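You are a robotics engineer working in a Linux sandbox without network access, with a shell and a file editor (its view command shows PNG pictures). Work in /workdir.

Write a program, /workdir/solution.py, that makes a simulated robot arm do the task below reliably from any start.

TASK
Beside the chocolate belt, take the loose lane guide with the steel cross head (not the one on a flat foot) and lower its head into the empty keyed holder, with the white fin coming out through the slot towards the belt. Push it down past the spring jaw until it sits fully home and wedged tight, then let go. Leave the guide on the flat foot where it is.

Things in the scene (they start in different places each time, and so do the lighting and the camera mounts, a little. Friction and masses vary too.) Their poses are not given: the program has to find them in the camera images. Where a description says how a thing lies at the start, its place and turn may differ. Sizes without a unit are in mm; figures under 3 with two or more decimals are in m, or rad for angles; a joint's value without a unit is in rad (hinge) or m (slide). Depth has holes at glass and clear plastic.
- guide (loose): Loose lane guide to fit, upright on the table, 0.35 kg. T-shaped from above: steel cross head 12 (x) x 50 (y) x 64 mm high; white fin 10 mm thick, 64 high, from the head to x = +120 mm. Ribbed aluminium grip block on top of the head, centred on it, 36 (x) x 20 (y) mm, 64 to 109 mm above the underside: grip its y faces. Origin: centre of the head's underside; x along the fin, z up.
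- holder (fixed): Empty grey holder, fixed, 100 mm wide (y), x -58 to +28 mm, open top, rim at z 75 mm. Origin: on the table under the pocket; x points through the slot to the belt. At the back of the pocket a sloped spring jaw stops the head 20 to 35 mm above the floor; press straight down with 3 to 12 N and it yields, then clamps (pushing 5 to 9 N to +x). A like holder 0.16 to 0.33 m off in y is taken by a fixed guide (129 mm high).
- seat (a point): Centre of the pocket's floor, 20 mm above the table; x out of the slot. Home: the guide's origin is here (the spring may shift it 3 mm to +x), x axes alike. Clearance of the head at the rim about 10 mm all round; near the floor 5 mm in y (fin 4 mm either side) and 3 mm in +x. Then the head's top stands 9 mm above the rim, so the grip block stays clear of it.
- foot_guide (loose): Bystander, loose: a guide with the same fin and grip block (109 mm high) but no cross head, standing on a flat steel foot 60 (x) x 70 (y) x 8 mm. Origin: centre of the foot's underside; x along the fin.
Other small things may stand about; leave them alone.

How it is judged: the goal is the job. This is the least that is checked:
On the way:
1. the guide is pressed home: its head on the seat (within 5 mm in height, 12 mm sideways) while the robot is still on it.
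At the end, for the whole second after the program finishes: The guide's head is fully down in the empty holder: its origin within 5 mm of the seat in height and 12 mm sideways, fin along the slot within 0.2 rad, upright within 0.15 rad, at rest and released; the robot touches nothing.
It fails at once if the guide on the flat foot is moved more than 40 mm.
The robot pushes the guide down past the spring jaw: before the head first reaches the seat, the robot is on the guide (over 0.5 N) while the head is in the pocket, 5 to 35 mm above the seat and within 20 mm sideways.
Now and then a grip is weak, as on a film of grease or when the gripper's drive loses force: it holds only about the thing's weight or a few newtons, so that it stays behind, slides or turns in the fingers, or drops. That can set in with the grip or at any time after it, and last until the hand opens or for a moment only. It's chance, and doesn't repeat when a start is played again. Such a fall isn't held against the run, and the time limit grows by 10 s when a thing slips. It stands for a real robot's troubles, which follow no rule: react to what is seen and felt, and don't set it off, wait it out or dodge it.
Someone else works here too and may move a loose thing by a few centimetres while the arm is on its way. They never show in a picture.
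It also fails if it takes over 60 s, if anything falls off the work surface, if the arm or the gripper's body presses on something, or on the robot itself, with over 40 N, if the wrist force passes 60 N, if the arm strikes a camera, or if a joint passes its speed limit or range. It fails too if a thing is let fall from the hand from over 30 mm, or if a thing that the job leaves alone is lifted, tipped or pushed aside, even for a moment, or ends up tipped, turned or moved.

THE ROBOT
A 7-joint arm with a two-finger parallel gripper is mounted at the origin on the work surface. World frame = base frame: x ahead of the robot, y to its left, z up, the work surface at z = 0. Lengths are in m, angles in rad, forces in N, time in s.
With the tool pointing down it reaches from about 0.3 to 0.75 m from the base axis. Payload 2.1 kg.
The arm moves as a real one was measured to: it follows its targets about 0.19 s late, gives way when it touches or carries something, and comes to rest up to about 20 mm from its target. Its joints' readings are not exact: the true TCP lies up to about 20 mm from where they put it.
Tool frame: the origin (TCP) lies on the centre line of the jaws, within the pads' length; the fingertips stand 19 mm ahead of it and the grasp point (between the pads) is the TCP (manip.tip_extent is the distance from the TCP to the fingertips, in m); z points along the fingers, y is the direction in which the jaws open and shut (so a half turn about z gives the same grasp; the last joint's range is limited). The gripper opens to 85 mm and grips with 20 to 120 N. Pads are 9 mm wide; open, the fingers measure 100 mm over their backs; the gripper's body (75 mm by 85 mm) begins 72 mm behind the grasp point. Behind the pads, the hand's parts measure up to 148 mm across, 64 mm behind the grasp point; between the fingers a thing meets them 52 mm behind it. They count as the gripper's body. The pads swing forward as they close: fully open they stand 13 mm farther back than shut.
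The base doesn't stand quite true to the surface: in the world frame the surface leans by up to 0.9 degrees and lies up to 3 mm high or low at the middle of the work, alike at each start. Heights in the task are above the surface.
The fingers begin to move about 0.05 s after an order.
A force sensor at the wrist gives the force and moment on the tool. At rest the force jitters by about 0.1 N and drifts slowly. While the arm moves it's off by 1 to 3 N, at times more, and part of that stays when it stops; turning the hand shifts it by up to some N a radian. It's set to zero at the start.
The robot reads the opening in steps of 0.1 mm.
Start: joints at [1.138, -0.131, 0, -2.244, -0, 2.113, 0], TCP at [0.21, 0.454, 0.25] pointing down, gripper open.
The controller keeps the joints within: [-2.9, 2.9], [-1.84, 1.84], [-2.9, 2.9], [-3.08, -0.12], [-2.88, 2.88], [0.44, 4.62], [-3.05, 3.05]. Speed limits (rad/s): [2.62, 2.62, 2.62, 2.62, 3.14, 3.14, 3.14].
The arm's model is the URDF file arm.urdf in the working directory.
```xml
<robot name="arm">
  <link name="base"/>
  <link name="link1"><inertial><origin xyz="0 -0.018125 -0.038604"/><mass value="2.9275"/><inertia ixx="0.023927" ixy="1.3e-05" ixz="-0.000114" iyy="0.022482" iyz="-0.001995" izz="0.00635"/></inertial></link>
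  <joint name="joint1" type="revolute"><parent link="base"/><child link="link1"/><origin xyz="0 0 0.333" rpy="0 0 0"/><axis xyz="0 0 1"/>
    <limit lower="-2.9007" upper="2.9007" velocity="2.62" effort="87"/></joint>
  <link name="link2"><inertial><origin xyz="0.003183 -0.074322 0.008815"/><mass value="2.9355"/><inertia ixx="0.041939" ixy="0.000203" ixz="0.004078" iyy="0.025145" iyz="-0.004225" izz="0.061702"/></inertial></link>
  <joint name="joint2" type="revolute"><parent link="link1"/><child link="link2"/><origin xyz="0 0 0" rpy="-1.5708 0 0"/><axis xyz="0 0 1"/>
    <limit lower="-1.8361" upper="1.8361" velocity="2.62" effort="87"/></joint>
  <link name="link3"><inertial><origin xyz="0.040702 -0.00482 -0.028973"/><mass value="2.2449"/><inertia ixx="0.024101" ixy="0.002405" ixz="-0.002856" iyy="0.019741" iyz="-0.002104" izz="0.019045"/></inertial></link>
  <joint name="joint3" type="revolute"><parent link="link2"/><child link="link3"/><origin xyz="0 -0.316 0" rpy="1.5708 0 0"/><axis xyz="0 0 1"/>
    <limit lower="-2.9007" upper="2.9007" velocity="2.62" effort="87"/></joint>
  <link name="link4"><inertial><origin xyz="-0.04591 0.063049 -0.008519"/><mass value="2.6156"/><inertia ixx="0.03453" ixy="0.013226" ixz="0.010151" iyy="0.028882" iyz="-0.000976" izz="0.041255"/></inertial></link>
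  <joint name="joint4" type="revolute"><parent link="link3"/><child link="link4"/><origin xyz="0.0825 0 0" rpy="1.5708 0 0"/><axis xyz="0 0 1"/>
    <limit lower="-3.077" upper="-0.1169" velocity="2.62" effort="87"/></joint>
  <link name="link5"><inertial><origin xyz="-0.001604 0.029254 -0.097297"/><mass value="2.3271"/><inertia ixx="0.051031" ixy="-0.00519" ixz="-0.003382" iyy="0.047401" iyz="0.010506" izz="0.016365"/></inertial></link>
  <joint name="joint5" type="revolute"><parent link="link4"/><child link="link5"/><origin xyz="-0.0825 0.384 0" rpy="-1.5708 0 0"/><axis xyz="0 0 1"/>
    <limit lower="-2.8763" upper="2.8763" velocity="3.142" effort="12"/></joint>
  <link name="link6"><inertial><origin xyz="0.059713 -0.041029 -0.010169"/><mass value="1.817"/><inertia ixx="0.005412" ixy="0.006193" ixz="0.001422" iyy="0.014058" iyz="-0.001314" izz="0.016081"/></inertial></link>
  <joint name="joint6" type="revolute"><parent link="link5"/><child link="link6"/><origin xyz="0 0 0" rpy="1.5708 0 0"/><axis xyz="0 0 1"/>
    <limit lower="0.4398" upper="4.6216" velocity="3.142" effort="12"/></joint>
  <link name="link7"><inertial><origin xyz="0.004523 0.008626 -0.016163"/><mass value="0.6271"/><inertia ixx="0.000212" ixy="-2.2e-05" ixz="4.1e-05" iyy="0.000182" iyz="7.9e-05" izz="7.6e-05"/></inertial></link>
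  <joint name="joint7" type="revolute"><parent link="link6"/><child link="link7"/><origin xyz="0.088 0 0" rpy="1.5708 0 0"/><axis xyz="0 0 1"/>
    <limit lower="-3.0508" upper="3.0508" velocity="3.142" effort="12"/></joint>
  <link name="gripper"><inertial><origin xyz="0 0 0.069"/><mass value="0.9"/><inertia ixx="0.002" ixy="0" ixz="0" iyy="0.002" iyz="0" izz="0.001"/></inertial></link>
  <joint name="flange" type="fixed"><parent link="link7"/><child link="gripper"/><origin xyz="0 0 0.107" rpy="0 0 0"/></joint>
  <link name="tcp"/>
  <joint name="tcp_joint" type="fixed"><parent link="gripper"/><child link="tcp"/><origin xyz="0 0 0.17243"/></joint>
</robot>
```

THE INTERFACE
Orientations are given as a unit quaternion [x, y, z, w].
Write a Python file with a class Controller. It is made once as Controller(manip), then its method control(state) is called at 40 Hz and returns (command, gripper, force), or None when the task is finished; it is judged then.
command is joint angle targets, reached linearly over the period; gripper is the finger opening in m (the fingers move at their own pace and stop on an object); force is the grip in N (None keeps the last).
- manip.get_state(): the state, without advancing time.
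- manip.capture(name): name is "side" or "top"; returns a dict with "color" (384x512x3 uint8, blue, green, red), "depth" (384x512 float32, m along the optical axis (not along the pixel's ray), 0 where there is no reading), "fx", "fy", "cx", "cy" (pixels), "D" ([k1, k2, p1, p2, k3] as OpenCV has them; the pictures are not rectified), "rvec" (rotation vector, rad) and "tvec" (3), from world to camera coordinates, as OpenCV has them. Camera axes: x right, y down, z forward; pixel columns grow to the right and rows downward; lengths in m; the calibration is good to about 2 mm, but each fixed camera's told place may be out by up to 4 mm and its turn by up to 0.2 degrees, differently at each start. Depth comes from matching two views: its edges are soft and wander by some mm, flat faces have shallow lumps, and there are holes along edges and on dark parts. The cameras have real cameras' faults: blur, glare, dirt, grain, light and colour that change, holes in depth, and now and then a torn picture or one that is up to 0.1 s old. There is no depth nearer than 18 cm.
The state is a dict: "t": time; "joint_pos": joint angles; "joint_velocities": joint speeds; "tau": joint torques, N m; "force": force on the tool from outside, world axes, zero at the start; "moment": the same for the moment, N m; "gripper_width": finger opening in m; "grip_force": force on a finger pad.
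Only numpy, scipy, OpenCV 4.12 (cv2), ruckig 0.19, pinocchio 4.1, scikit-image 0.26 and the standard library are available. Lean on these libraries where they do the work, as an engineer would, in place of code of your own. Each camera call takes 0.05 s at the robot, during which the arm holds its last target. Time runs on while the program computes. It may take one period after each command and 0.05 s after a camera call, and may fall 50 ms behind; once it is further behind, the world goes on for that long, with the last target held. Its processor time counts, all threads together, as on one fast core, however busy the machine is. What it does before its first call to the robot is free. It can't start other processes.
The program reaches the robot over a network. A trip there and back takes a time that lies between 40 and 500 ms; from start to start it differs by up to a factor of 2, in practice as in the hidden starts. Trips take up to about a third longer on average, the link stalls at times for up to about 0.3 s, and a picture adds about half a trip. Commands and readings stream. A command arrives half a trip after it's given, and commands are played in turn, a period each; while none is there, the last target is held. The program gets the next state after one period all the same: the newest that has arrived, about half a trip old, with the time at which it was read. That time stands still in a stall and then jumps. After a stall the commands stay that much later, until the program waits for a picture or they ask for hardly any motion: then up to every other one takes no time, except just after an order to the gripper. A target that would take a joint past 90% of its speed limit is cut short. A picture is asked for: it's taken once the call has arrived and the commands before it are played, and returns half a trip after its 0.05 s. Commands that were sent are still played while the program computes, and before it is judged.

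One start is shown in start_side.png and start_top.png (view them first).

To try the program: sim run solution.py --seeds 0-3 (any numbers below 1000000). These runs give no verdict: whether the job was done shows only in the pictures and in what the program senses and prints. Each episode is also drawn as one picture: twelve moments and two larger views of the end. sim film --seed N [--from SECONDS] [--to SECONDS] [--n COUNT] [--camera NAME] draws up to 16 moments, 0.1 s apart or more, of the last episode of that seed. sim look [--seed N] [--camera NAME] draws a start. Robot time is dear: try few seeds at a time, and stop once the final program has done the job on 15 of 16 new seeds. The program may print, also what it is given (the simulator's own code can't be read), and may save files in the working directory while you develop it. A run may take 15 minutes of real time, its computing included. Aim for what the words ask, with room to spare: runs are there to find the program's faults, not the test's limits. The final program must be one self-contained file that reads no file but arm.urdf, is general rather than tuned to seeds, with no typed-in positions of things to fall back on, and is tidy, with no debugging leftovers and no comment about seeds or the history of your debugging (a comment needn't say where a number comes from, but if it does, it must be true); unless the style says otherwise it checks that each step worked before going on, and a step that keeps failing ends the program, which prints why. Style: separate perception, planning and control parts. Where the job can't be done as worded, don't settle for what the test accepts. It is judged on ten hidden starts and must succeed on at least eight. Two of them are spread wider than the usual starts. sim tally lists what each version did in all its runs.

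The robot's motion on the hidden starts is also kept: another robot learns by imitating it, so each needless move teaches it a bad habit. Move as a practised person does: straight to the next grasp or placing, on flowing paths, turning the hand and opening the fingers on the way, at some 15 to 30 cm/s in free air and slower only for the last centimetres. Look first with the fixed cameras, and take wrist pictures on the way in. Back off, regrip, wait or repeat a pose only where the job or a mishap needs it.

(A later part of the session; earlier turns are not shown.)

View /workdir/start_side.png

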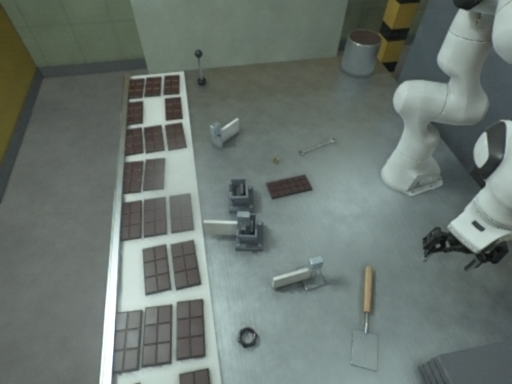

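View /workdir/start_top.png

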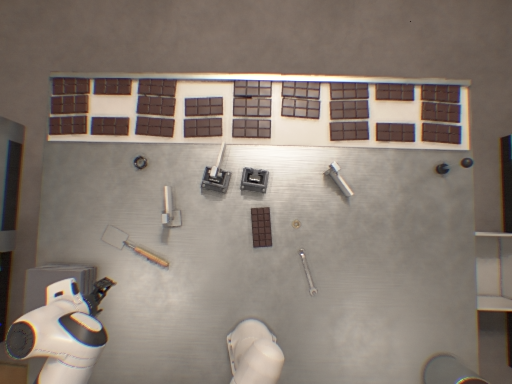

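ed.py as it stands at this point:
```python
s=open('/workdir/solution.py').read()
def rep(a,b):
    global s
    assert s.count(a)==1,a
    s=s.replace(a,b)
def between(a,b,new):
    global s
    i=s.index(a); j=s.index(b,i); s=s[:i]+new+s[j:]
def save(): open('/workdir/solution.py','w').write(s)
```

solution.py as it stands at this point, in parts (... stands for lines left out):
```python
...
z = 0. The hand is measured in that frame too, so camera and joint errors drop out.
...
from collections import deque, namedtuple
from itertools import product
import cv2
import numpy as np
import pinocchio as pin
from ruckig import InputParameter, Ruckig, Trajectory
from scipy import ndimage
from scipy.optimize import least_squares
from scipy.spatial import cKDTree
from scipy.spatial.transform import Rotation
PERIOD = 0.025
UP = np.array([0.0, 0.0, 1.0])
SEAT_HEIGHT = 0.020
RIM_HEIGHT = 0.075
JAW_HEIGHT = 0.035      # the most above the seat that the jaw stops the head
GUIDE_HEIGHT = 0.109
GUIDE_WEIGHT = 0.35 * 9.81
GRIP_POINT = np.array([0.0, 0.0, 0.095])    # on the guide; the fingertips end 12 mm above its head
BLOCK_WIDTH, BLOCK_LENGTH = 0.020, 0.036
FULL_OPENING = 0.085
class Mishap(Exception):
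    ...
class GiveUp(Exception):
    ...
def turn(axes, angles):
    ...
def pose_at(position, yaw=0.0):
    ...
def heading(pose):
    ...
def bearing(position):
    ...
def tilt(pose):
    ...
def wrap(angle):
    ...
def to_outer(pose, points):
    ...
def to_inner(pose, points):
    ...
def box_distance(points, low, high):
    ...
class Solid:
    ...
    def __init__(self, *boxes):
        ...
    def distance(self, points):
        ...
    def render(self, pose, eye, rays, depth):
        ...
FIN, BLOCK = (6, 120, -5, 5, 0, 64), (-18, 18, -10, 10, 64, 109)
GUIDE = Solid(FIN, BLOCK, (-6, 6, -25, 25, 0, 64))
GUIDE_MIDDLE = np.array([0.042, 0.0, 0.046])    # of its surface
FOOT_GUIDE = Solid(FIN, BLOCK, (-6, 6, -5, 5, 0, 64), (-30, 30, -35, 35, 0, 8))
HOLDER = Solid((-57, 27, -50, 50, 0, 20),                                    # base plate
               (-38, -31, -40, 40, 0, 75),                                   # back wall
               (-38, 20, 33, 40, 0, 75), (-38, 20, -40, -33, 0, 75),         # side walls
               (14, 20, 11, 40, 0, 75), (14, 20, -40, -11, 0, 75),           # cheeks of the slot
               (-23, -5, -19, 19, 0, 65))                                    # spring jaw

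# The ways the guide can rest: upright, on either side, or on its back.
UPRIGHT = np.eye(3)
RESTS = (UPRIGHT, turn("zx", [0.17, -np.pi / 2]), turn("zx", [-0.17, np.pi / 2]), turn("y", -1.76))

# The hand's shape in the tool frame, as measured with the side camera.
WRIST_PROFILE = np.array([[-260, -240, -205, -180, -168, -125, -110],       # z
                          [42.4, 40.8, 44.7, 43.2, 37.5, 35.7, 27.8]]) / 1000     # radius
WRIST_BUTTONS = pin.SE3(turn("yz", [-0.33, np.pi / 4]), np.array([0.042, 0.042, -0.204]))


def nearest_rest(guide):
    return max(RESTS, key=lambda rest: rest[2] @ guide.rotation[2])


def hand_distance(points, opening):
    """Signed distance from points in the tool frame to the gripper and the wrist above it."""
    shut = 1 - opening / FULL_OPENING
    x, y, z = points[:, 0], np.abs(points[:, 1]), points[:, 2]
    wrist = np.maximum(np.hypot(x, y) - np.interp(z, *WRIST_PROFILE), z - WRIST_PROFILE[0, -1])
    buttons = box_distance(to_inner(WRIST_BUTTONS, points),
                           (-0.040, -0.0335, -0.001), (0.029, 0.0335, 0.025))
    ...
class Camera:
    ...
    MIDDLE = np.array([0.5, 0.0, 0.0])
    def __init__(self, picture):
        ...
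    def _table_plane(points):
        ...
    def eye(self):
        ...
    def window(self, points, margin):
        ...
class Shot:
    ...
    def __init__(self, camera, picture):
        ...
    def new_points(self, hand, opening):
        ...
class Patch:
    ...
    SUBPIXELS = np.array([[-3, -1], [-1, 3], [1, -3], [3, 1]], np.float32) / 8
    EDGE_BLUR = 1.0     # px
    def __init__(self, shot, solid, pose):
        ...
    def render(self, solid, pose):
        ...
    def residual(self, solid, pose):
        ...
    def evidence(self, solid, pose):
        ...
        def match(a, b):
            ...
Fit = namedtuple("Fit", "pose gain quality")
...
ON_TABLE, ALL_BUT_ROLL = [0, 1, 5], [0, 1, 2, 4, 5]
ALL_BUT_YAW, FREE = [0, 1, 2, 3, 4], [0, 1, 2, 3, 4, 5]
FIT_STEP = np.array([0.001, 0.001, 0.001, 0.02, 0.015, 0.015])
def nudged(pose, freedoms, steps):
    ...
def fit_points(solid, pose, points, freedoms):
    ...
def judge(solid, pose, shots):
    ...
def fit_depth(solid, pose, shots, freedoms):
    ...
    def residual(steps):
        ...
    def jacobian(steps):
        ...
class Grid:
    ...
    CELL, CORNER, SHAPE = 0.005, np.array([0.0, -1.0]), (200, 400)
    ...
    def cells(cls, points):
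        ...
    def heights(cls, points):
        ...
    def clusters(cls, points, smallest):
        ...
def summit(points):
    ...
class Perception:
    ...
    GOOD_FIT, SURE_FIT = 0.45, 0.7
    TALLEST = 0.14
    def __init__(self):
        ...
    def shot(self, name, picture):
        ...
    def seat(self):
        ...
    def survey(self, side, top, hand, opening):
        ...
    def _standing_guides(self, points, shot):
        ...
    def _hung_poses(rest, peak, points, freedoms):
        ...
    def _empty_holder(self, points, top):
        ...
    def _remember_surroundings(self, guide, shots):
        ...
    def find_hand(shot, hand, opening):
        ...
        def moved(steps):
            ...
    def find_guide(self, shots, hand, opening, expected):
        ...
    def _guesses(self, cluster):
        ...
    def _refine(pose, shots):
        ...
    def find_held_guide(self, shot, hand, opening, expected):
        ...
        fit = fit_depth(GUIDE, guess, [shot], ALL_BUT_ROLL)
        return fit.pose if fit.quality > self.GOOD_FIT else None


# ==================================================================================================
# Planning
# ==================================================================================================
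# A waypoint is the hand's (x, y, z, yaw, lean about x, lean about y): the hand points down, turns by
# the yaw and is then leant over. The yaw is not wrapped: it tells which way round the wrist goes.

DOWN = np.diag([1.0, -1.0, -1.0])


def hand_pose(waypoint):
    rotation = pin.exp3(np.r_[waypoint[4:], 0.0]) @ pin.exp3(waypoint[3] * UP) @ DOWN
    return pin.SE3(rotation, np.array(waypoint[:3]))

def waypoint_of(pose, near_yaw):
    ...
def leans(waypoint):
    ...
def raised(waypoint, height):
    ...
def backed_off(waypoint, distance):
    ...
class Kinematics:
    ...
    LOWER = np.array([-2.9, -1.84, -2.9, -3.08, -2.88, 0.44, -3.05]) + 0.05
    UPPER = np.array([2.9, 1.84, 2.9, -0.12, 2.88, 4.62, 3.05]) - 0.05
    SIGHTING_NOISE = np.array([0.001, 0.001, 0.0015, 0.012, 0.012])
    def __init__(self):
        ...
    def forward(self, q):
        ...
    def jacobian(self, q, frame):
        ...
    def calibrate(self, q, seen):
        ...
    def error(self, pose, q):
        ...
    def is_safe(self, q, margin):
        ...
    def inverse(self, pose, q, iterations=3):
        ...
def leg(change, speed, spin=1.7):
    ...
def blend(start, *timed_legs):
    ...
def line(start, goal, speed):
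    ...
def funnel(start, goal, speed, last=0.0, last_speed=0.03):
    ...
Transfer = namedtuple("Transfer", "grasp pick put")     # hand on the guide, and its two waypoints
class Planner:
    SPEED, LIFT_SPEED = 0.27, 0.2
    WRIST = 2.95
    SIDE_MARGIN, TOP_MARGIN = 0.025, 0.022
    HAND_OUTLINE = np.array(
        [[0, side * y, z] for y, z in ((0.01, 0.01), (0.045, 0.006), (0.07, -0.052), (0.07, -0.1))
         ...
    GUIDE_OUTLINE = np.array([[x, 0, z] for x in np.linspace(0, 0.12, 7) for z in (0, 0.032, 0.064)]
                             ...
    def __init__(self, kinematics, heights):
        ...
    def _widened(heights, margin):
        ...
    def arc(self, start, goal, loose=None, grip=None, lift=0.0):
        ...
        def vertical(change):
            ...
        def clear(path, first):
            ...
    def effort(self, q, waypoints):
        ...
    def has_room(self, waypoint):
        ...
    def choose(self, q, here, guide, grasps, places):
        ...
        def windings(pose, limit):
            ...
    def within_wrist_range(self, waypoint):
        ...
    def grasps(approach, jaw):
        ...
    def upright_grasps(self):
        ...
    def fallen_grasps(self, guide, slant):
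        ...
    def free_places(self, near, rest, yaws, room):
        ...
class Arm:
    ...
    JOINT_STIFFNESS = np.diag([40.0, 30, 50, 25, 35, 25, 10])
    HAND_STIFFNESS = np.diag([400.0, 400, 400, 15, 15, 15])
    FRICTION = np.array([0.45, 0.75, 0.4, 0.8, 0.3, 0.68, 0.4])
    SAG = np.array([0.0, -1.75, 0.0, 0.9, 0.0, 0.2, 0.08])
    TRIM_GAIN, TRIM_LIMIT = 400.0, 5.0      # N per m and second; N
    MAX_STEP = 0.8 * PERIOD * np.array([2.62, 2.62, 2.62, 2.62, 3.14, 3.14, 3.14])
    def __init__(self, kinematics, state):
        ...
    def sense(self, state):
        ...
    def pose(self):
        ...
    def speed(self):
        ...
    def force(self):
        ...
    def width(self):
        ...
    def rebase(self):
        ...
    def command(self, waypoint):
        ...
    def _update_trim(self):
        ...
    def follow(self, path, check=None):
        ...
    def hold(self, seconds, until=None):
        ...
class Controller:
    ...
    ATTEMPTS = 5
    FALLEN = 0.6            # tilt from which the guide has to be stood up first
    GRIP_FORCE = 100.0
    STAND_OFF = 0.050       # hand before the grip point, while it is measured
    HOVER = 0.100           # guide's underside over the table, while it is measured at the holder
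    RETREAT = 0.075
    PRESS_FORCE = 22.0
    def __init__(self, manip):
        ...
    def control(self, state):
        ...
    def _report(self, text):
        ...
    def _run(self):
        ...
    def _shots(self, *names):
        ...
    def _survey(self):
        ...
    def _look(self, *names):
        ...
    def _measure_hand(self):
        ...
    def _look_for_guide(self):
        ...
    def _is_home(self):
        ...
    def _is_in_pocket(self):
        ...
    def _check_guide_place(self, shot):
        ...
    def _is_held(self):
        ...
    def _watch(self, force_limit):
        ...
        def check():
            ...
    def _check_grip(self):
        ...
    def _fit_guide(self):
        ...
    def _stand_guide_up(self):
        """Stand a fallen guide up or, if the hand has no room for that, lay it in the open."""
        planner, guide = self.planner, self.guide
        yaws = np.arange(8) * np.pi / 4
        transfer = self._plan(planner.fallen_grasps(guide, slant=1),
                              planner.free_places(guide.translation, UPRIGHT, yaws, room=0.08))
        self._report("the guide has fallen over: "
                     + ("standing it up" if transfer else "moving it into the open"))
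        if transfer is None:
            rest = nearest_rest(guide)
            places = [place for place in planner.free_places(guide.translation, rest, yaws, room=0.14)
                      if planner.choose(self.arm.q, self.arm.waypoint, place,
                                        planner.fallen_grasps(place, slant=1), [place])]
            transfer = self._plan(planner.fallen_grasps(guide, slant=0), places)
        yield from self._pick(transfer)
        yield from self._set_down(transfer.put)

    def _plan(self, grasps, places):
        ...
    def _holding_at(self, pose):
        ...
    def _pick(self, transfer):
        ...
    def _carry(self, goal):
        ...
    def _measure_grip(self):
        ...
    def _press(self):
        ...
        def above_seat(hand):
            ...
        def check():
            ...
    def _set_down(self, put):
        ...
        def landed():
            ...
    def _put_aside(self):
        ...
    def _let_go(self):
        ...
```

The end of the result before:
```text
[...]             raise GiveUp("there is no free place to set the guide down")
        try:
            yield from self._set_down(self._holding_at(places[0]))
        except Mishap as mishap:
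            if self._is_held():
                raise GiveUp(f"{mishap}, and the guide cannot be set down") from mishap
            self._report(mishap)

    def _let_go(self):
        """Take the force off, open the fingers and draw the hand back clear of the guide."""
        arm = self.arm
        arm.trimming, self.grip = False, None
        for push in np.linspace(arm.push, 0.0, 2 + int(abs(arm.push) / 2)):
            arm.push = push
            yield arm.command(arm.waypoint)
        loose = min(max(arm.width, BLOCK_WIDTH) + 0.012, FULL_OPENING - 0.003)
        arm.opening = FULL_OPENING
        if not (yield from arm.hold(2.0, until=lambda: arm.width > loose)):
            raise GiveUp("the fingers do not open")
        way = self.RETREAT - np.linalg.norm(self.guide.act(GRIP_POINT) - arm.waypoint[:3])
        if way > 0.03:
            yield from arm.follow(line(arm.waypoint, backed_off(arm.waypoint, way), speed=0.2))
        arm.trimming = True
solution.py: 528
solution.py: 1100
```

```bash
cd /workdir; python3 - <<'E'
from ed import *
rep('''            places = [place for place in planner.free_places(guide.translation, rest, yaws, room=0.14)
''','''            roomy = planner.free_places(guide.translation, rest, yaws, room=0.14)
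            places = [place for place in roomy
''')
between("# A waypoint is the hand's","DOWN = ",'''# A waypoint is the hand's (x, y, z, yaw, lean about x, lean about y): the hand points down, turns
# by the yaw and is then leant over. The yaw is not wrapped: it tells which way the wrist turns.

''')
rep('''def nearest_rest(guide):
    return max(RESTS, key=lambda rest: rest[2] @ guide.rotation[2])


''','')
rep('''# The hand's shape in''','''
def nearest_rest(guide):
    return max(RESTS, key=lambda rest: rest[2] @ guide.rotation[2])


# The hand's shape in''')
save()
E
sed -n 358,700p solution.py
```

```bash
cd /workdir; sim run solution.py --seeds 1000-1007
```

```text

    def survey(self, side, top, hand, opening):
        """First look at the whole table; returns the guide's pose."""
        points = top.new_points(hand, opening)
        guides = self._standing_guides(np.vstack([points, side.new_points(hand, opening)]), top)
        for pose in guides:
            points = points[GUIDE.distance(to_inner(pose, points)) > 0.015]
        holder = self._empty_holder(points, top)

        # Only the side camera can see past the arm later on, so the top one is aligned to it.
        in_side = fit_depth(HOLDER, fit_depth(HOLDER, holder, [side], ON_TABLE).pose,
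                            [side], ON_TABLE)
        if in_side.quality < self.GOOD_FIT:
            raise Mishap("the two cameras do not agree on the holder")
        shift = pose_at(in_side.pose.translation - holder.translation)
        top.camera.pose = shift * top.camera.pose
        top.points += shift.translation
        self.holder = fit_depth(HOLDER, shift * holder, [side, top], ON_TABLE).pose

        fits = [fit_depth(GUIDE, shift * pose, [side, top], ON_TABLE) for pose in guides]
        leads = [fit.gain - judge(FOOT_GUIDE, fit.pose, [side, top]).gain for fit in fits]
        if max(leads, default=0) <= 0:
            raise Mishap("no loose guide with a cross head is in sight")
        guide = fits[np.argmax(leads)].pose
        self._remember_surroundings(guide, [side, top])
        return guide

    def _standing_guides(self, points, shot):
        """The poses of the loose guides, of either kind, found by their grip blocks."""
        fits = []
        for block in Grid.clusters(points[points[:, 2] > 0.092], smallest=12):
            x, y, z = summit(block)
            if abs(z - GUIDE_HEIGHT) < 0.013:
                guesses = self._hung_poses(UPRIGHT, np.r_[x, y, GUIDE_HEIGHT], points, ON_TABLE)
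                fits.append(max((fit_depth(GUIDE, guess, [shot], ON_TABLE) for guess in guesses),
                                key=lambda fit: fit.gain))
        return [fit.pose for fit in fits if fit.quality > self.GOOD_FIT]

    @staticmethod
    def _hung_poses(rest, peak, points, freedoms):
        """Hang the guide's highest part at `peak` and swing it round to where it meets points."""
        corners = GUIDE.corners @ rest.T
        anchor = corners[corners[:, 2] > corners[:, 2].max() - 0.012].mean(axis=0)
        points = points[np.linalg.norm(points[:, :2] - peak[:2], axis=1) < 0.14]
        sample = points[::1 + len(points) // 400]
        yaws = turn("z", np.linspace(-np.pi, np.pi, 60, endpoint=False)[:, None])
        distance = GUIDE.distance(((sample - peak) @ yaws + anchor) @ rest)
        score = np.exp(-(distance / 0.010) ** 2).sum(axis=1)
        score *= score == ndimage.maximum_filter1d(score, 9, mode="wrap")
        for yaw in yaws[np.argsort(score)[-3 if rest is UPRIGHT else -1:]]:
            pose = pin.SE3(yaw @ rest, peak - yaw @ anchor)
            near = points[GUIDE.distance(to_inner(pose, points)) < 0.02]
            yield fit_points(GUIDE, pose, near, freedoms) if len(near) > 10 else pose

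    def _empty_holder(self, points, top):
        fits = []
        for cluster in Grid.clusters(points[points[:, 2] > 0.045], smallest=100):
            if abs(summit(cluster)[2] - RIM_HEIGHT) < 0.015:
                middle = np.r_[cluster[:, :2].mean(axis=0), 0]
                guesses = [pose_at(middle, yaw) * pose_at([0.012, 0, 0])
                           for yaw in np.linspace(-1.2, 1.2, 13)]
                guess = max(guesses, key=lambda pose: judge(HOLDER, pose, [top]).gain)
                fits.append(fit_depth(HOLDER, guess, [top], ON_TABLE))
        fits = [fit for fit in fits if fit.quality > self.GOOD_FIT]
        if not fits:
            raise Mishap("no empty holder is in sight")
        return max(fits, key=lambda fit: fit.gain).pose

    def _remember_surroundings(self, guide, shots):
        """Keep all but the guide and the arm, as camera backgrounds and as a height map."""
        clouds = []
        for shot in shots:
            camera = shot.camera
            patch = Patch(shot, GUIDE, guide)
            still = shot.valid & (shot.points[..., 2] < self.TALLEST)
            covered = patch.render(GUIDE, guide) < patch.background - 0.005
            on_guide = GUIDE.distance(to_inner(guide, shot.points[patch.window])) < 0.02
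            still[patch.window] &= ~(covered | on_guide)
            depth = np.where(still, shot.depth, camera.table)
            camera.background = np.where(still, depth, cv2.medianBlur(depth, 3))
            clouds.append(shot.points[still & (shot.points[..., 2] > 0.012)])
        cloud = np.vstack(clouds)
        neighbours = cKDTree(cloud).query(cloud, k=[4], distance_upper_bound=0.01)[0][:, 0]
        self.heights = Grid.heights(cloud[np.isfinite(neighbours)])

    @staticmethod
    def find_hand(shot, hand, opening):
        """The hand's pose in the picture, starting from `hand`, its pose by the joint readings."""
        points = shot.points[shot.valid & (shot.points[..., 2] > hand.translation[2])]
        points = to_inner(hand, points)
        points = points[(np.abs(points - [0, 0, -0.145]) < 0.11).all(axis=1)]
        points = points[hand_distance(points, opening) < 0.03]
        if len(points) < 150:
            raise Mishap("the hand is not in sight")
        points = points[::1 + len(points) // 1200]

        def moved(steps):
            return nudged(pin.SE3.Identity(), ALL_BUT_YAW, steps)

        result = least_squares(lambda steps: hand_distance(to_inner(moved(steps), points), opening),
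                               np.zeros(5), loss="cauchy", f_scale=0.004, x_scale=10, max_nfev=20,
                               xtol=1e-3)
        if np.mean(np.abs(result.fun) < 0.005) < 0.6:
            raise Mishap("the hand does not look as it should")
        return hand * moved(result.x)

    def find_guide(self, shots, hand, opening, expected):
        """The pose of the guide, out of the hand, however it lies. None if it is not seen."""
        fits = []
        if tilt(expected) < 0.15:
            fit = self._refine(expected, shots)
            shift = np.linalg.norm(fit.pose.translation - expected.translation)
            if fit.quality > self.SURE_FIT and shift < 0.008:
                return fit.pose
            fits.append(self._refine(fit.pose, shots))

        points = np.vstack([shot.new_points(hand, opening) for shot in shots])
        points = points[(points[:, 2] > 0.012) & (points[:, 2] < RIM_HEIGHT + GUIDE_HEIGHT + 0.01)]
        for cluster in Grid.clusters(points, smallest=40):
            if np.ptp(cluster[:, :2], axis=0).max() < 0.25:
                guesses = [judge(GUIDE, pose, shots) for pose in self._guesses(cluster)]
                for guess in sorted(guesses, key=lambda fit: fit.gain)[-2:]:
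                    if guess.quality > 0.15:
                        fits.append(self._refine(self._refine(guess.pose, shots).pose, shots))
        fits = [fit for fit in fits if fit.quality > self.GOOD_FIT
                and judge(FOOT_GUIDE, fit.pose, shots).gain < 1.02 * fit.gain]
        return max(fits, key=lambda fit: fit.gain).pose if fits else None

    def _guesses(self, cluster):
        """Rough poses for each way of resting: hung from the cluster's top, or laid along it."""
        middle = cluster[:, :2].mean(axis=0)
        axis = np.linalg.eigh(np.cov(cluster[:, :2].T))[1][:, -1]
        for rest in RESTS:
            yield from self._hung_poses(rest, summit(cluster), cluster, FREE)
        for rest, half_turns in product(RESTS[:3], (0, 1)):
            rotation = turn("z", np.arctan2(axis[1], axis[0]) + half_turns * np.pi) @ rest
            place = np.r_[middle - (rotation @ GUIDE_MIDDLE)[:2],
                          -(GUIDE.corners @ rotation[2]).min()]
            freedoms = ON_TABLE if rest is UPRIGHT else FREE
            yield fit_points(GUIDE, pin.SE3(rotation, place), cluster, freedoms)

    @staticmethod
    def _refine(pose, shots):
        """Fit the guide with no more freedom than the way it stands allows."""
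        x, y, z = pose.translation
        if tilt(pose) > 0.12:
            return fit_depth(GUIDE, pose, shots, FREE)
        if z < SEAT_HEIGHT / 2:
            return fit_depth(GUIDE, pose_at([x, y, 0], heading(pose)), shots, ON_TABLE)
        return fit_depth(GUIDE, pose_at([x, y, z], heading(pose)), shots, ALL_BUT_ROLL)

    def find_held_guide(self, shot, hand, opening, expected):
        """The pose of the guide in the hand, where it may have slid or turned. None if not seen."""
        points = shot.new_points(hand, opening)
        points = points[np.linalg.norm(points - hand.translation, axis=1) < 0.17]
        points = points[(points[:, 2] < hand.translation[2] + 0.02)
                        & (np.abs(to_inner(expected, points)[:, 1]) < 0.035)]
        if len(points) < 40:
            return None
        grip = pose_at(GRIP_POINT)
        swung = [expected * grip * pin.SE3(turn("y", pitch), np.zeros(3)) * grip.inverse()
                 for pitch in (0.0, 0.4)]
        guesses = [expected] + [fit_points(GUIDE, pose, points, [0, 1, 2, 4]) for pose in swung]
        guess = max(guesses, key=lambda pose: judge(GUIDE, pose, [shot]).gain)
        fit = fit_depth(GUIDE, guess, [shot], ALL_BUT_ROLL)
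        return fit.pose if fit.quality > self.GOOD_FIT else None


# ==================================================================================================
# Planning
# ==================================================================================================
# A waypoint is the hand's (x, y, z, yaw, lean about x, lean about y): the hand points down, turns
# by the yaw and is then leant over. The yaw is not wrapped: it tells which way the wrist turns.

DOWN = np.diag([1.0, -1.0, -1.0])


def hand_pose(waypoint):
    rotation = pin.exp3(np.r_[waypoint[4:], 0.0]) @ pin.exp3(waypoint[3] * UP) @ DOWN
    return pin.SE3(rotation, np.array(waypoint[:3]))


def waypoint_of(pose, near_yaw):
    lean = pin.log3(pin.Quaternion.FromTwoVectors(UP, -pose.rotation[:, 2]).matrix())
    yaw = bearing(pin.exp3(-lean) @ pose.rotation[:, 0])
    return np.r_[pose.translation, near_yaw + wrap(yaw - near_yaw), lean[:2]]


def leans(waypoint):
    return np.hypot(*waypoint[4:]) > 0.25


def raised(waypoint, height):
    return waypoint + np.r_[0, 0, height, 0, 0, 0]


def backed_off(waypoint, distance):
    return waypoint - np.r_[distance * hand_pose(waypoint).rotation[:, 2], 0, 0, 0]


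class Kinematics:
    """The arm's geometry in the scene frame, corrected by sightings of the hand."""

    LOWER = np.array([-2.9, -1.84, -2.9, -3.08, -2.88, 0.44, -3.05]) + 0.05
    UPPER = np.array([2.9, 1.84, 2.9, -0.12, 2.88, 4.62, 3.05]) - 0.05
    SIGHTING_NOISE = np.array([0.001, 0.001, 0.0015, 0.012, 0.012])

    def __init__(self):
        self.model = pin.buildModelFromUrdf("arm.urdf")
        self.data = self.model.createData()
        self.tcp, self.flange = self.model.getFrameId("tcp"), self.model.getFrameId("gripper")
        self.base = pin.SE3.Identity()
        self.offsets = np.zeros(7)
        self.covariance = np.diag([0.015] * 7 + [0.004] * 3) ** 2

    def forward(self, q):
        pin.framesForwardKinematics(self.model, self.data, q + self.offsets)
        return self.base * self.data.oMf[self.tcp]

    def jacobian(self, q, frame):
        in_base = pin.computeFrameJacobian(self.model, self.data, q + self.offsets, frame,
                                           pin.LOCAL_WORLD_ALIGNED)
        return np.vstack([self.base.rotation @ in_base[:3], self.base.rotation @ in_base[3:]])

    def calibrate(self, q, seen):
        """Kalman update of the joints' offsets and the base's place from one seen hand pose."""
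        told = self.forward(q)
        flange = self.data.oMf[self.tcp].actInv(self.data.oMf[self.flange]).translation
        error = np.r_[seen.act(flange) - told.act(flange), self.error(seen, q)[3:5]]
        effect = np.c_[self.jacobian(q, self.flange)[:5], np.eye(5, 3)]
        self.covariance[7:, 7:] += np.eye(3) * 0.002 ** 2     # the camera's error varies by place
        spread = effect @ self.covariance @ effect.T + np.diag(self.SIGHTING_NOISE ** 2)
        gain = self.covariance @ effect.T @ np.linalg.inv(spread)
        self.covariance -= gain @ effect @ self.covariance
        change = gain @ error
        self.offsets = self.offsets + change[:7]
        self.base = pose_at(change[7:]) * self.base

    def error(self, pose, q):
        now = self.forward(q)
        return np.r_[pose.translation - now.translation, pin.log3(pose.rotation @ now.rotation.T)]

    def is_safe(self, q, margin):
        """Whether `q` is within the joints' ranges and `margin` away from singular postures."""
        agility = np.linalg.svd(np.delete(self.jacobian(q, self.tcp), 2, axis=1))[1][-1]
        return agility > margin and (q > self.LOWER).all() and (q < self.UPPER).all()

    def inverse(self, pose, q, iterations=3):
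        """Joint angles for `pose`, starting from `q`. Joint 3 stays at zero: elbow up."""
        for _ in range(iterations):
            rows = np.vstack([self.jacobian(q, self.tcp), np.eye(7)[2]])
            wanted = np.r_[self.error(pose, q), -q[2]]
            q = q + np.clip(np.linalg.lstsq(rows, wanted, rcond=1e-3)[0], -0.3, 0.3)
        return q


def leg(change, speed, spin=1.7):
    """A smooth straight move: the offsets from its start, one for each period."""
    seconds = max(np.linalg.norm(change[:3]) / speed, np.linalg.norm(change[3:]) / spin, 0.02)
    request, profile = InputParameter(1), Trajectory(1)
    request.target_position = [seconds]
    request.max_velocity, request.max_acceleration, request.max_jerk = [1.0], [3.5], [18.0]
    Ruckig(1).calculate(request, profile)
    times = np.arange(1, int(profile.duration / PERIOD) + 2) * PERIOD
    return np.array([profile.at_time(t)[0][0] / seconds for t in times])[:, None] * change


def blend(start, *timed_legs):
    """The path made by legs that overlap in time, each given as (first period, leg)."""
    periods = np.arange(max(first + len(steps) for first, steps in timed_legs))
    path = np.tile(start, (len(periods), 1))
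    for first, steps in timed_legs:
        path[first:] += steps[np.minimum(periods[first:] - first, len(steps) - 1)]
    return path


def line(start, goal, speed):
    return start + leg(goal - start, speed)


def funnel(start, goal, speed, last=0.0, last_speed=0.03):
    """Move to `goal` along its approach axis, making the sideways correction early and
    covering the `last` stretch slowly."""
    axis = np.r_[hand_pose(goal).rotation[:, 2], 0, 0, 0]
    distance = axis @ (goal - start)
    last = np.clip(distance, 0, last)
    across = leg(goal - start - distance * axis, speed=0.1, spin=1.0)
    along = leg((distance - last) * axis, speed)
    go = max(len(across) - 14, 0)
    legs = [(0, across), (go, along)]
    if last:
        legs.append((go + max(len(along) - 18, 0), leg(last * axis, last_speed)))
    return blend(start, *legs)


Transfer = namedtuple("Transfer", "grasp pick put")     # hand on the guide, and its two waypoints


class Planner:
    SPEED, LIFT_SPEED = 0.27, 0.2
    WRIST = 2.95
    SIDE_MARGIN, TOP_MARGIN = 0.025, 0.022
    HAND_OUTLINE = np.array(
        [[0, side * y, z] for y, z in ((0.01, 0.01), (0.045, 0.006), (0.07, -0.052), (0.07, -0.1))
         for side in (-1, 1)]
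        + [[radius * np.cos(angle), radius * np.sin(angle), z] for angle in np.arange(8) * np.pi / 4
           for radius, z in ((0.02, -0.07), (0.037, -0.115), (0.045, -0.17), (0.085, -0.19))])
    GUIDE_OUTLINE = np.array([[x, 0, z] for x in np.linspace(0, 0.12, 7) for z in (0, 0.032, 0.064)]
                             + [[0, y, z] for y in (-0.025, 0.025) for z in (0, 0.064)]
                             + [[x, 0, z] for x in (-0.018, 0.018) for z in (0.085, 0.109)])

    def __init__(self, kinematics, heights):
        """`heights` maps all that stands on the table, except the guide."""
        self.kinematics = kinematics
        self.heights = heights
        self.snug = self._widened(heights, 0.005)
        self.room = ndimage.distance_transform_edt(heights < 0.04) * Grid.CELL

    @staticmethod
    def _widened(heights, margin):
        size = 2 * round(margin / Grid.CELL) + 1
        return cv2.dilate(heights, cv2.getStructuringElement(cv2.MORPH_ELLIPSE, (size, size)))

    def arc(self, start, goal, loose=None, grip=None, lift=0.0):
        """Up, across and down in one flow, over all obstacles.
        The guide is either `loose` at a pose in the scene, or held with `grip`."""
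        heights, outline = self.heights, self.HAND_OUTLINE
        if grip is None:
            heights = np.maximum(heights, Grid.heights(to_outer(loose, self.GUIDE_OUTLINE)))
        else:
            outline = np.vstack([outline, to_outer(grip, self.GUIDE_OUTLINE)])
        floor = self._widened(heights, self.SIDE_MARGIN) + self.TOP_MARGIN
        spin = 1.3 if leans(start) or leans(goal) else 1.7
        across = leg((goal - start) * [1, 1, 0, 1, 1, 1], self.SPEED, spin)
        swept = np.array([to_outer(hand_pose(start + step), outline) for step in across])
        needed = floor[Grid.cells(swept)] - swept[..., 2] + start[2]
        for end in (swept[0], swept[-1]):
            needed[np.linalg.norm(swept - end, axis=-1) < 0.004] = 0
        needed = needed.max(axis=1)
        top = max(needed.max(), start[2] + lift, goal[2])

        def vertical(change):
            speed = np.clip(abs(change) / 0.6, 0.05, self.LIFT_SPEED)
```

```text
seed 1000: ran (15.09 s, 0.48 s of it while the program computed)
  peaks (forces smoothed over 0.04 s; joint_speed as a share of its limit): {'wrist_N': 21.05, 'joint_speed': 0.47}; upsets: ['guide was moved 30 mm at 1.9 s']
  printed:
    [ 13.8 s] done: the guide sits home in the holder
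seed 1001: ran (15.47 s, 0.44 s of it while the program computed)
  peaks (forces smoothed over 0.04 s; joint_speed as a share of its limit): {'wrist_N': 18.58, 'joint_speed': 0.47}; upsets: ['guide was moved 31 mm at 3.0 s']
  printed:
    [ 14.1 s] done: the guide sits home in the holder
seed 1002: ran (15.53 s, 0.28 s of it while the program computed)
  peaks (forces smoothed over 0.04 s; joint_speed as a share of its limit): {'wrist_N': 18.08, 'joint_speed': 0.47}
  printed:
    [ 14.2 s] done: the guide sits home in the holder
seed 1003: ran (15.79 s, 0.62 s of it while the program computed)
  peaks (forces smoothed over 0.04 s; joint_speed as a share of its limit): {'wrist_N': 18.69, 'joint_speed': 0.41}; upsets: ['guide was moved 34 mm at 3.1 s']
  printed:
    [ 14.5 s] done: the guide sits home in the holder
seed 1004: ran (13.97 s, 0.41 s of it while the program computed)
  peaks (forces smoothed over 0.04 s; joint_speed as a share of its limit): {'wrist_N': 19.83, 'joint_speed': 0.45}; upsets: ['guide was moved 32 mm at 2.2 s']
  printed:
    [ 12.6 s] done: the guide sits home in the holder
seed 1005: ran (14.16 s, 0.33 s of it while the program computed)
  peaks (forces smoothed over 0.04 s; joint_speed as a share of its limit): {'wrist_N': 20.09, 'joint_speed': 0.54}
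  printed:
    [ 12.8 s] done: the guide sits home in the holder
seed 1006: ran (16.23 s, 0.43 s of it while the program computed)
  peaks (forces smoothed over 0.04 s; joint_speed as a share of its limit): {'wrist_N': 19.16, 'joint_speed': 0.5}; upsets: ['guide was moved 27 mm at 2.6 s']
  printed:
    [ 14.9 s] done: the guide sits home in the holder
seed 1007: ran (21.67 s, 0.51 s of it while the program computed)
  peaks (forces smoothed over 0.04 s; joint_speed as a share of its limit): {'wrist_N': 20.3, 'joint_speed': 0.5}; upsets: ['guide was moved 19 mm at 3.8 s']
  printed:
    [  8.5 s] the guide slipped out of the fingers
    [ 20.3 s] done: the guide sits home in the holder
seed 1000 drawn, picture: /workdir/pics/film_68_1000.png
seed 1001 drawn, picture: /workdir/pics/film_68_1001.png
seed 1002 drawn, picture: /workdir/pics/film_68_1002.png
seed 1003 drawn, picture: /workdir/pics/film_68_1003.png
seed 1004 drawn, picture: /workdir/pics/film_68_1004.png
seed 1005 drawn, picture: /workdir/pics/film_68_1005.png
seed 1006 drawn, picture: /workdir/pics/film_68_1006.png
seed 1007 drawn, picture: /workdir/pics/film_68_1007.png
8 run
```

```bash
cd /workdir; sim run solution.py --seeds 1008-1015 | grep -v drawn; python3 - <<'E'
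import cv2,glob,numpy as np
t=[]
for s in range(1000,1016):
    im=cv2.imread(sorted(glob.glob(f'pics/film_*_{s}.png'))[-1])[675:,600:][70:400,130:460]
    im=cv2.resize(im,None,fx=1.5,fy=1.5,interpolation=cv2.INTER_CUBIC); cv2.putText(im,str(s),(5,20),0,.7,(0,255,255),2); t.append(im)
cv2.imwrite('pics/ends.png',np.vstack([np.hstack(t[i:i+4]) for i in range(0,16,4)]))
E
sim tally | tail -8
```

View /workdir/pics/ends.png

```text
seed 1008: ran (15.32 s, 0.49 s of it while the program computed)
  peaks (forces smoothed over 0.04 s; joint_speed as a share of its limit): {'wrist_N': 19.08, 'joint_speed': 0.56}; upsets: ['guide was moved 19 mm at 1.8 s']
  printed:
    [ 14.0 s] done: the guide sits home in the holder
seed 1009: ran (16.01 s, 0.49 s of it while the program computed)
  peaks (forces smoothed over 0.04 s; joint_speed as a share of its limit): {'wrist_N': 19.02, 'joint_speed': 0.33}; upsets: ['guide was moved 32 mm at 3.5 s']
  printed:
    [ 14.7 s] done: the guide sits home in the holder
seed 1010: ran (16.12 s, 0.38 s of it while the program computed)
  peaks (forces smoothed over 0.04 s; joint_speed as a share of its limit): {'wrist_N': 20.52, 'joint_speed': 0.48}
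  printed:
    [ 14.8 s] done: the guide sits home in the holder
seed 1011: ran (15.99 s, 0.47 s of it while the program computed)
  peaks (forces smoothed over 0.04 s; joint_speed as a share of its limit): {'wrist_N': 18.85, 'joint_speed': 0.52}; upsets: ['guide was moved 32 mm at 4.0 s']
  printed:
    [ 14.6 s] done: the guide sits home in the holder
seed 1012: ran (16.36 s, 0.37 s of it while the program computed)
  peaks (forces smoothed over 0.04 s; joint_speed as a share of its limit): {'wrist_N': 18.45, 'joint_speed': 0.32}
  printed:
    [ 15.0 s] done: the guide sits home in the holder
seed 1013: ran (14.37 s, 0.53 s of it while the program computed)
  peaks (forces smoothed over 0.04 s; joint_speed as a share of its limit): {'wrist_N': 18.44, 'joint_speed': 0.27}; upsets: ['guide was moved 30 mm at 2.1 s']
  printed:
    [ 13.0 s] done: the guide sits home in the holder
seed 1014: ran (15.47 s, 0.32 s of it while the program computed)
  peaks (forces smoothed over 0.04 s; joint_speed as a share of its limit): {'wrist_N': 19.21, 'joint_speed': 0.46}
  printed:
    [ 14.1 s] done: the guide sits home in the holder
seed 1015: ran (16.82 s, 0.47 s of it while the program computed)
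  peaks (forces smoothed over 0.04 s; joint_speed as a share of its limit): {'wrist_N': 19.75, 'joint_speed': 0.49}; upsets: ['guide was moved 29 mm at 4.1 s']
  printed:
    [ 15.5 s] done: the guide sits home in the holder
8 run
version 14, dev.py: 1 runs, on seeds 13; peak wrist force 6 N, highest fall 98 mm, largest shift of a thing to be left alone 6 mm
version 15, dev.py: 1 runs, on seeds 8; peak wrist force 14 N, highest fall 26 mm, largest shift of a thing to be left alone 0 mm
version 16, dev.py: 1 runs, on seeds 0; peak wrist force 21 N, highest fall 10 mm, largest shift of a thing to be left alone 0 mm
version 17, dev.py: 3 runs, on seeds 4,11,13; peak wrist force 20 N, highest fall 108 mm, largest shift of a thing to be left alone 4 mm
version 18, dev.py: 1 runs, on seeds 8; peak wrist force 26 N, highest fall 24 mm, largest shift of a thing to be left alone 0 mm
version 19, dev.py: 1 runs, on seeds 4; peak wrist force 18 N, highest fall 100 mm, largest shift of a thing to be left alone 0 mm
version 20, dev.py: 8 runs, on seeds 18-25; peak wrist force 22 N, highest fall 0 mm, largest shift of a thing to be left alone 0 mm
version 21, solution.py as it stands: 16 runs, on seeds 1000-1015; peak wrist force 21 N, highest fall 0 mm, largest shift of a thing to be left alone 0 mm
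```

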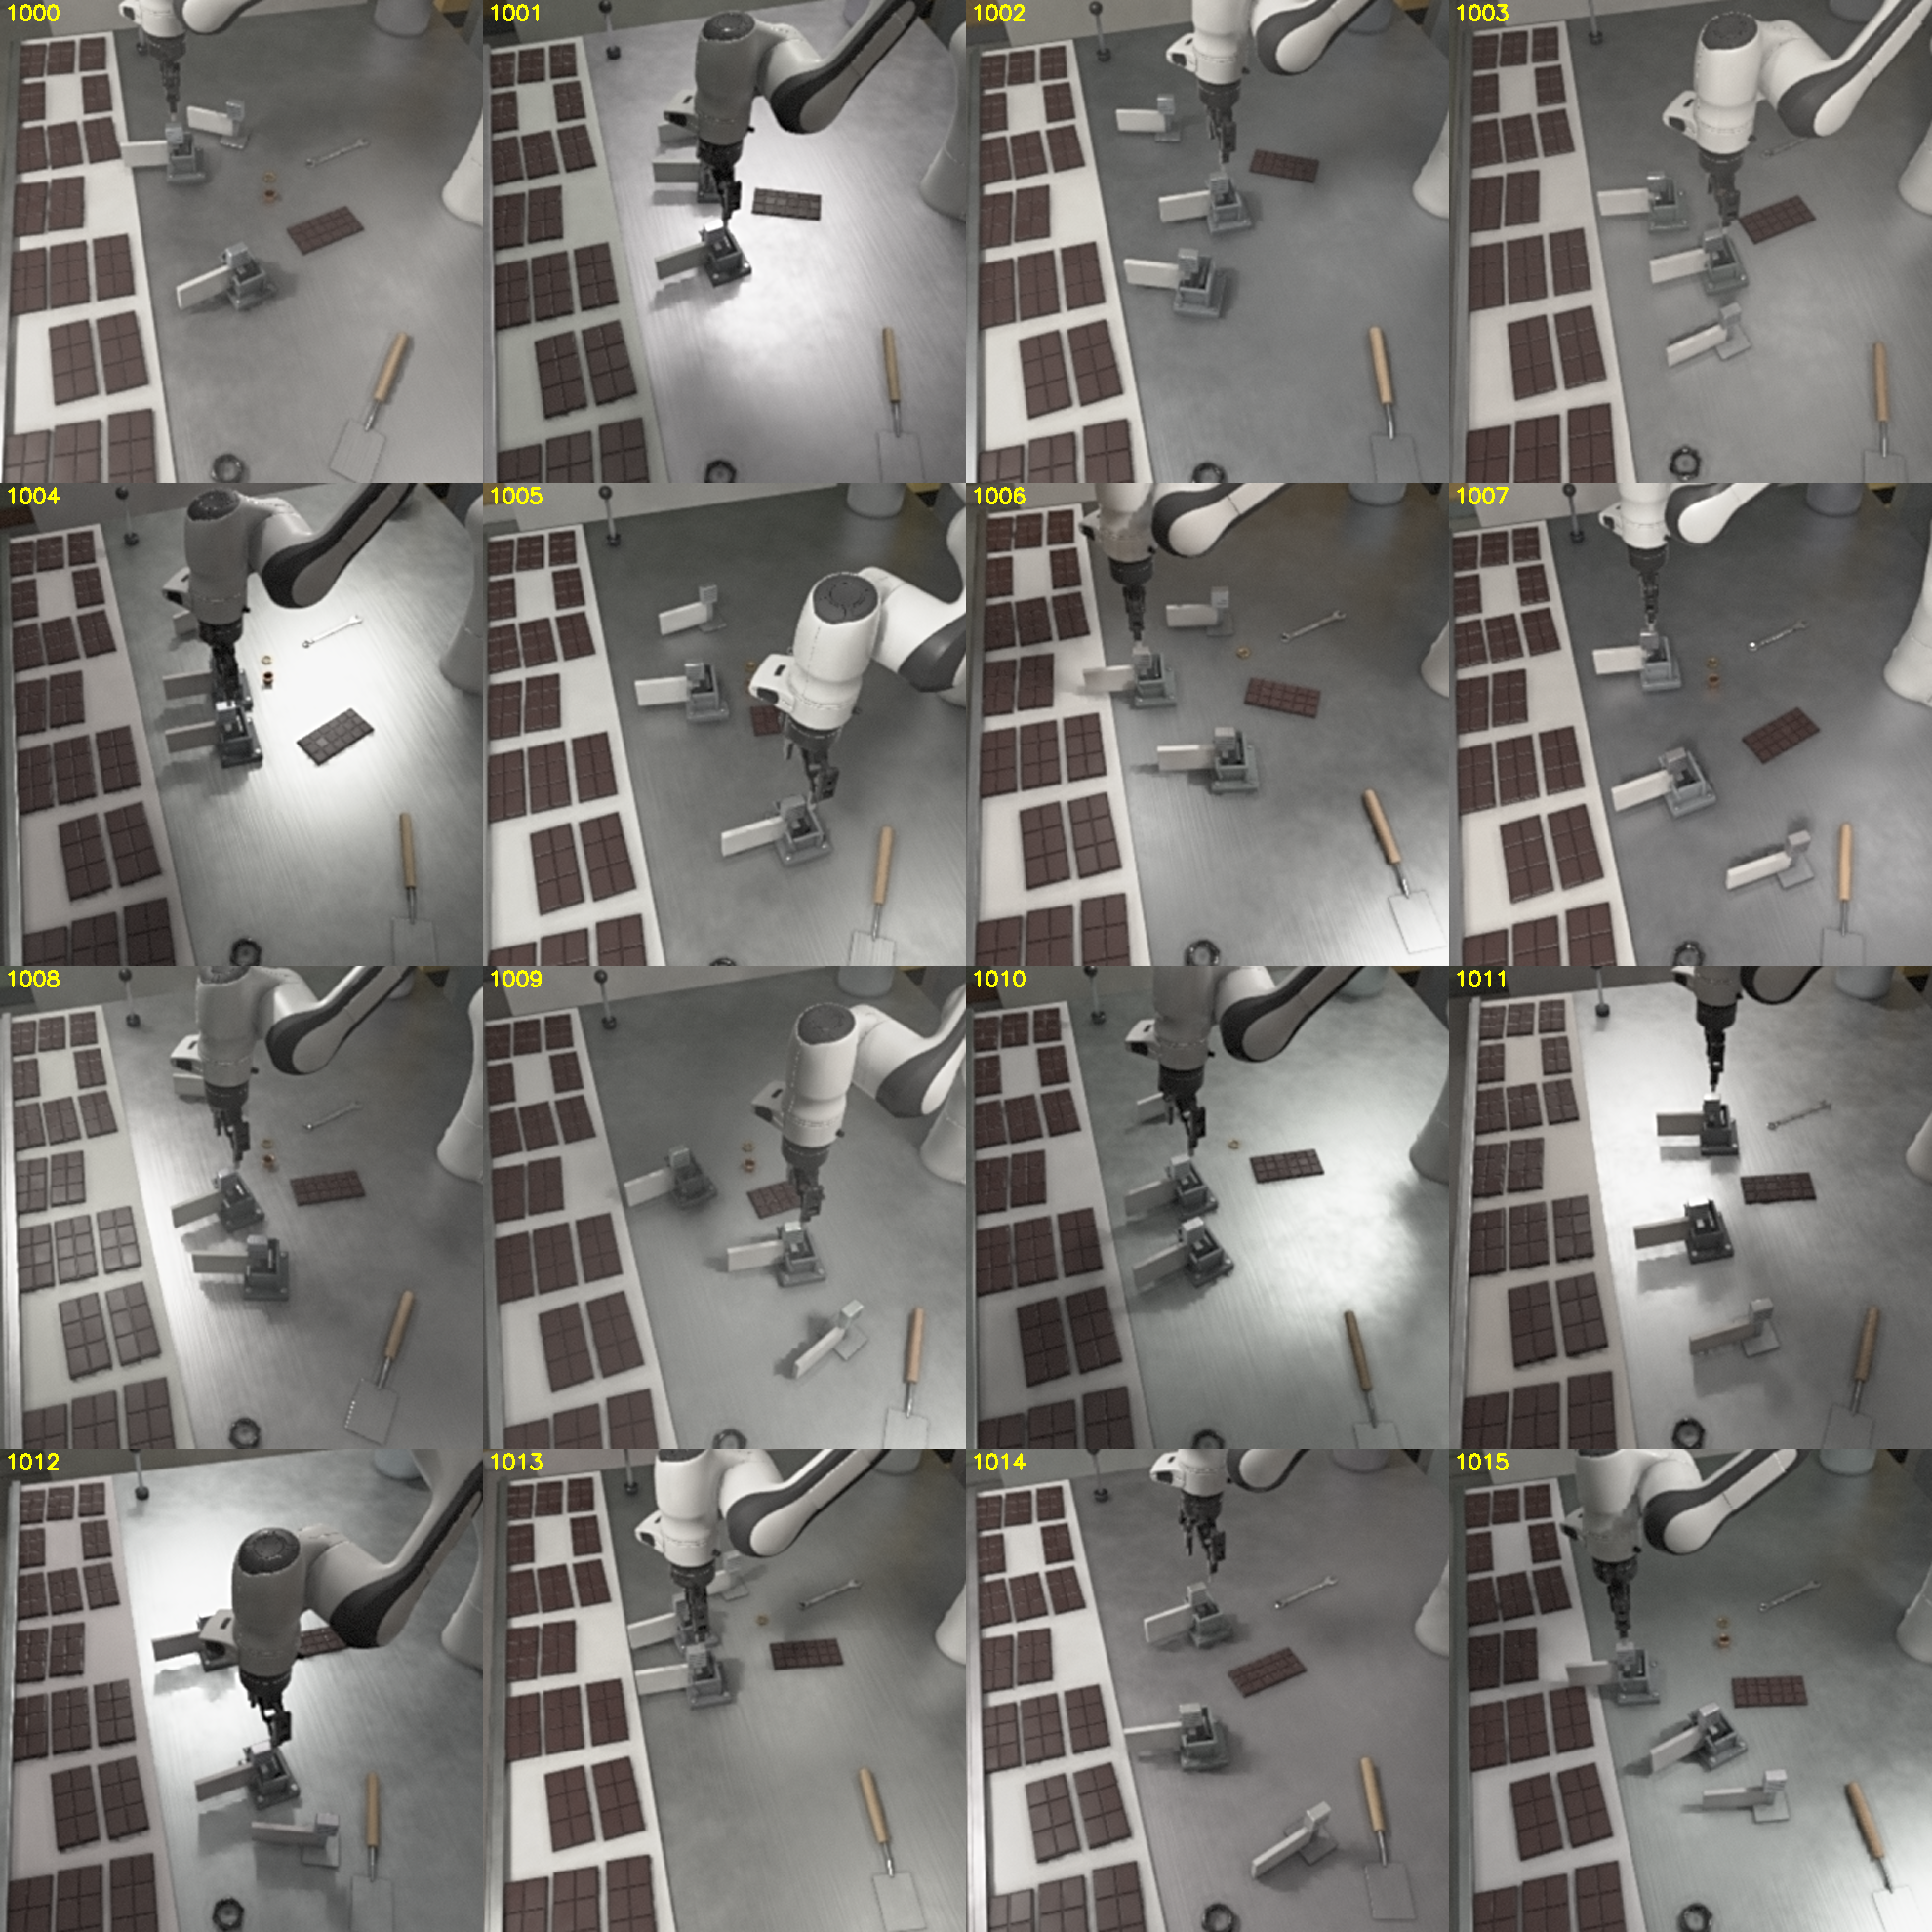

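```bash
cd /workdir; sim tally; mkdir -p dev && mv a?.py t?.py v*.py p1.py pl.py plot.py ed.py ex1.py cap.py inj*.py dev.py dev_tail.py *.sh *.pkl *.npy data ex logs dev/; rm -rf __pycache__; ls
```

```text
versions 1-9: 39 runs
version 10, dev.py: 2 runs, on seeds 5,13; peak wrist force 23 N, highest fall 94 mm, largest shift of a thing to be left alone 5 mm
version 11, dev.py: 1 runs, on seeds 16; peak wrist force 20 N, highest fall 0 mm, largest shift of a thing to be left alone 0 mm
version 12, dev.py: 1 runs, on seeds 10; peak wrist force 20 N, highest fall 64 mm, largest shift of a thing to be left alone 0 mm
version 13, dev.py: 1 runs, on seeds 3; peak wrist force 18 N, highest fall 0 mm, largest shift of a thing to be left alone 0 mm
version 14, dev.py: 1 runs, on seeds 13; peak wrist force 6 N, highest fall 98 mm, largest shift of a thing to be left alone 6 mm
version 15, dev.py: 1 runs, on seeds 8; peak wrist force 14 N, highest fall 26 mm, largest shift of a thing to be left alone 0 mm
version 16, dev.py: 1 runs, on seeds 0; peak wrist force 21 N, highest fall 10 mm, largest shift of a thing to be left alone 0 mm
version 17, dev.py: 3 runs, on seeds 4,11,13; peak wrist force 20 N, highest fall 108 mm, largest shift of a thing to be left alone 4 mm
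version 18, dev.py: 1 runs, on seeds 8; peak wrist force 26 N, highest fall 24 mm, largest shift of a thing to be left alone 0 mm
version 19, dev.py: 1 runs, on seeds 4; peak wrist force 18 N, highest fall 100 mm, largest shift of a thing to be left alone 0 mm
version 20, dev.py: 8 runs, on seeds 18-25; peak wrist force 22 N, highest fall 0 mm, largest shift of a thing to be left alone 0 mm
version 21, solution.py as it stands: 16 runs, on seeds 1000-1015; peak wrist force 21 N, highest fall 0 mm, largest shift of a thing to be left alone 0 mm
arm.urdf
dev
pics
solution.py
start_side.png
start_top.png
```

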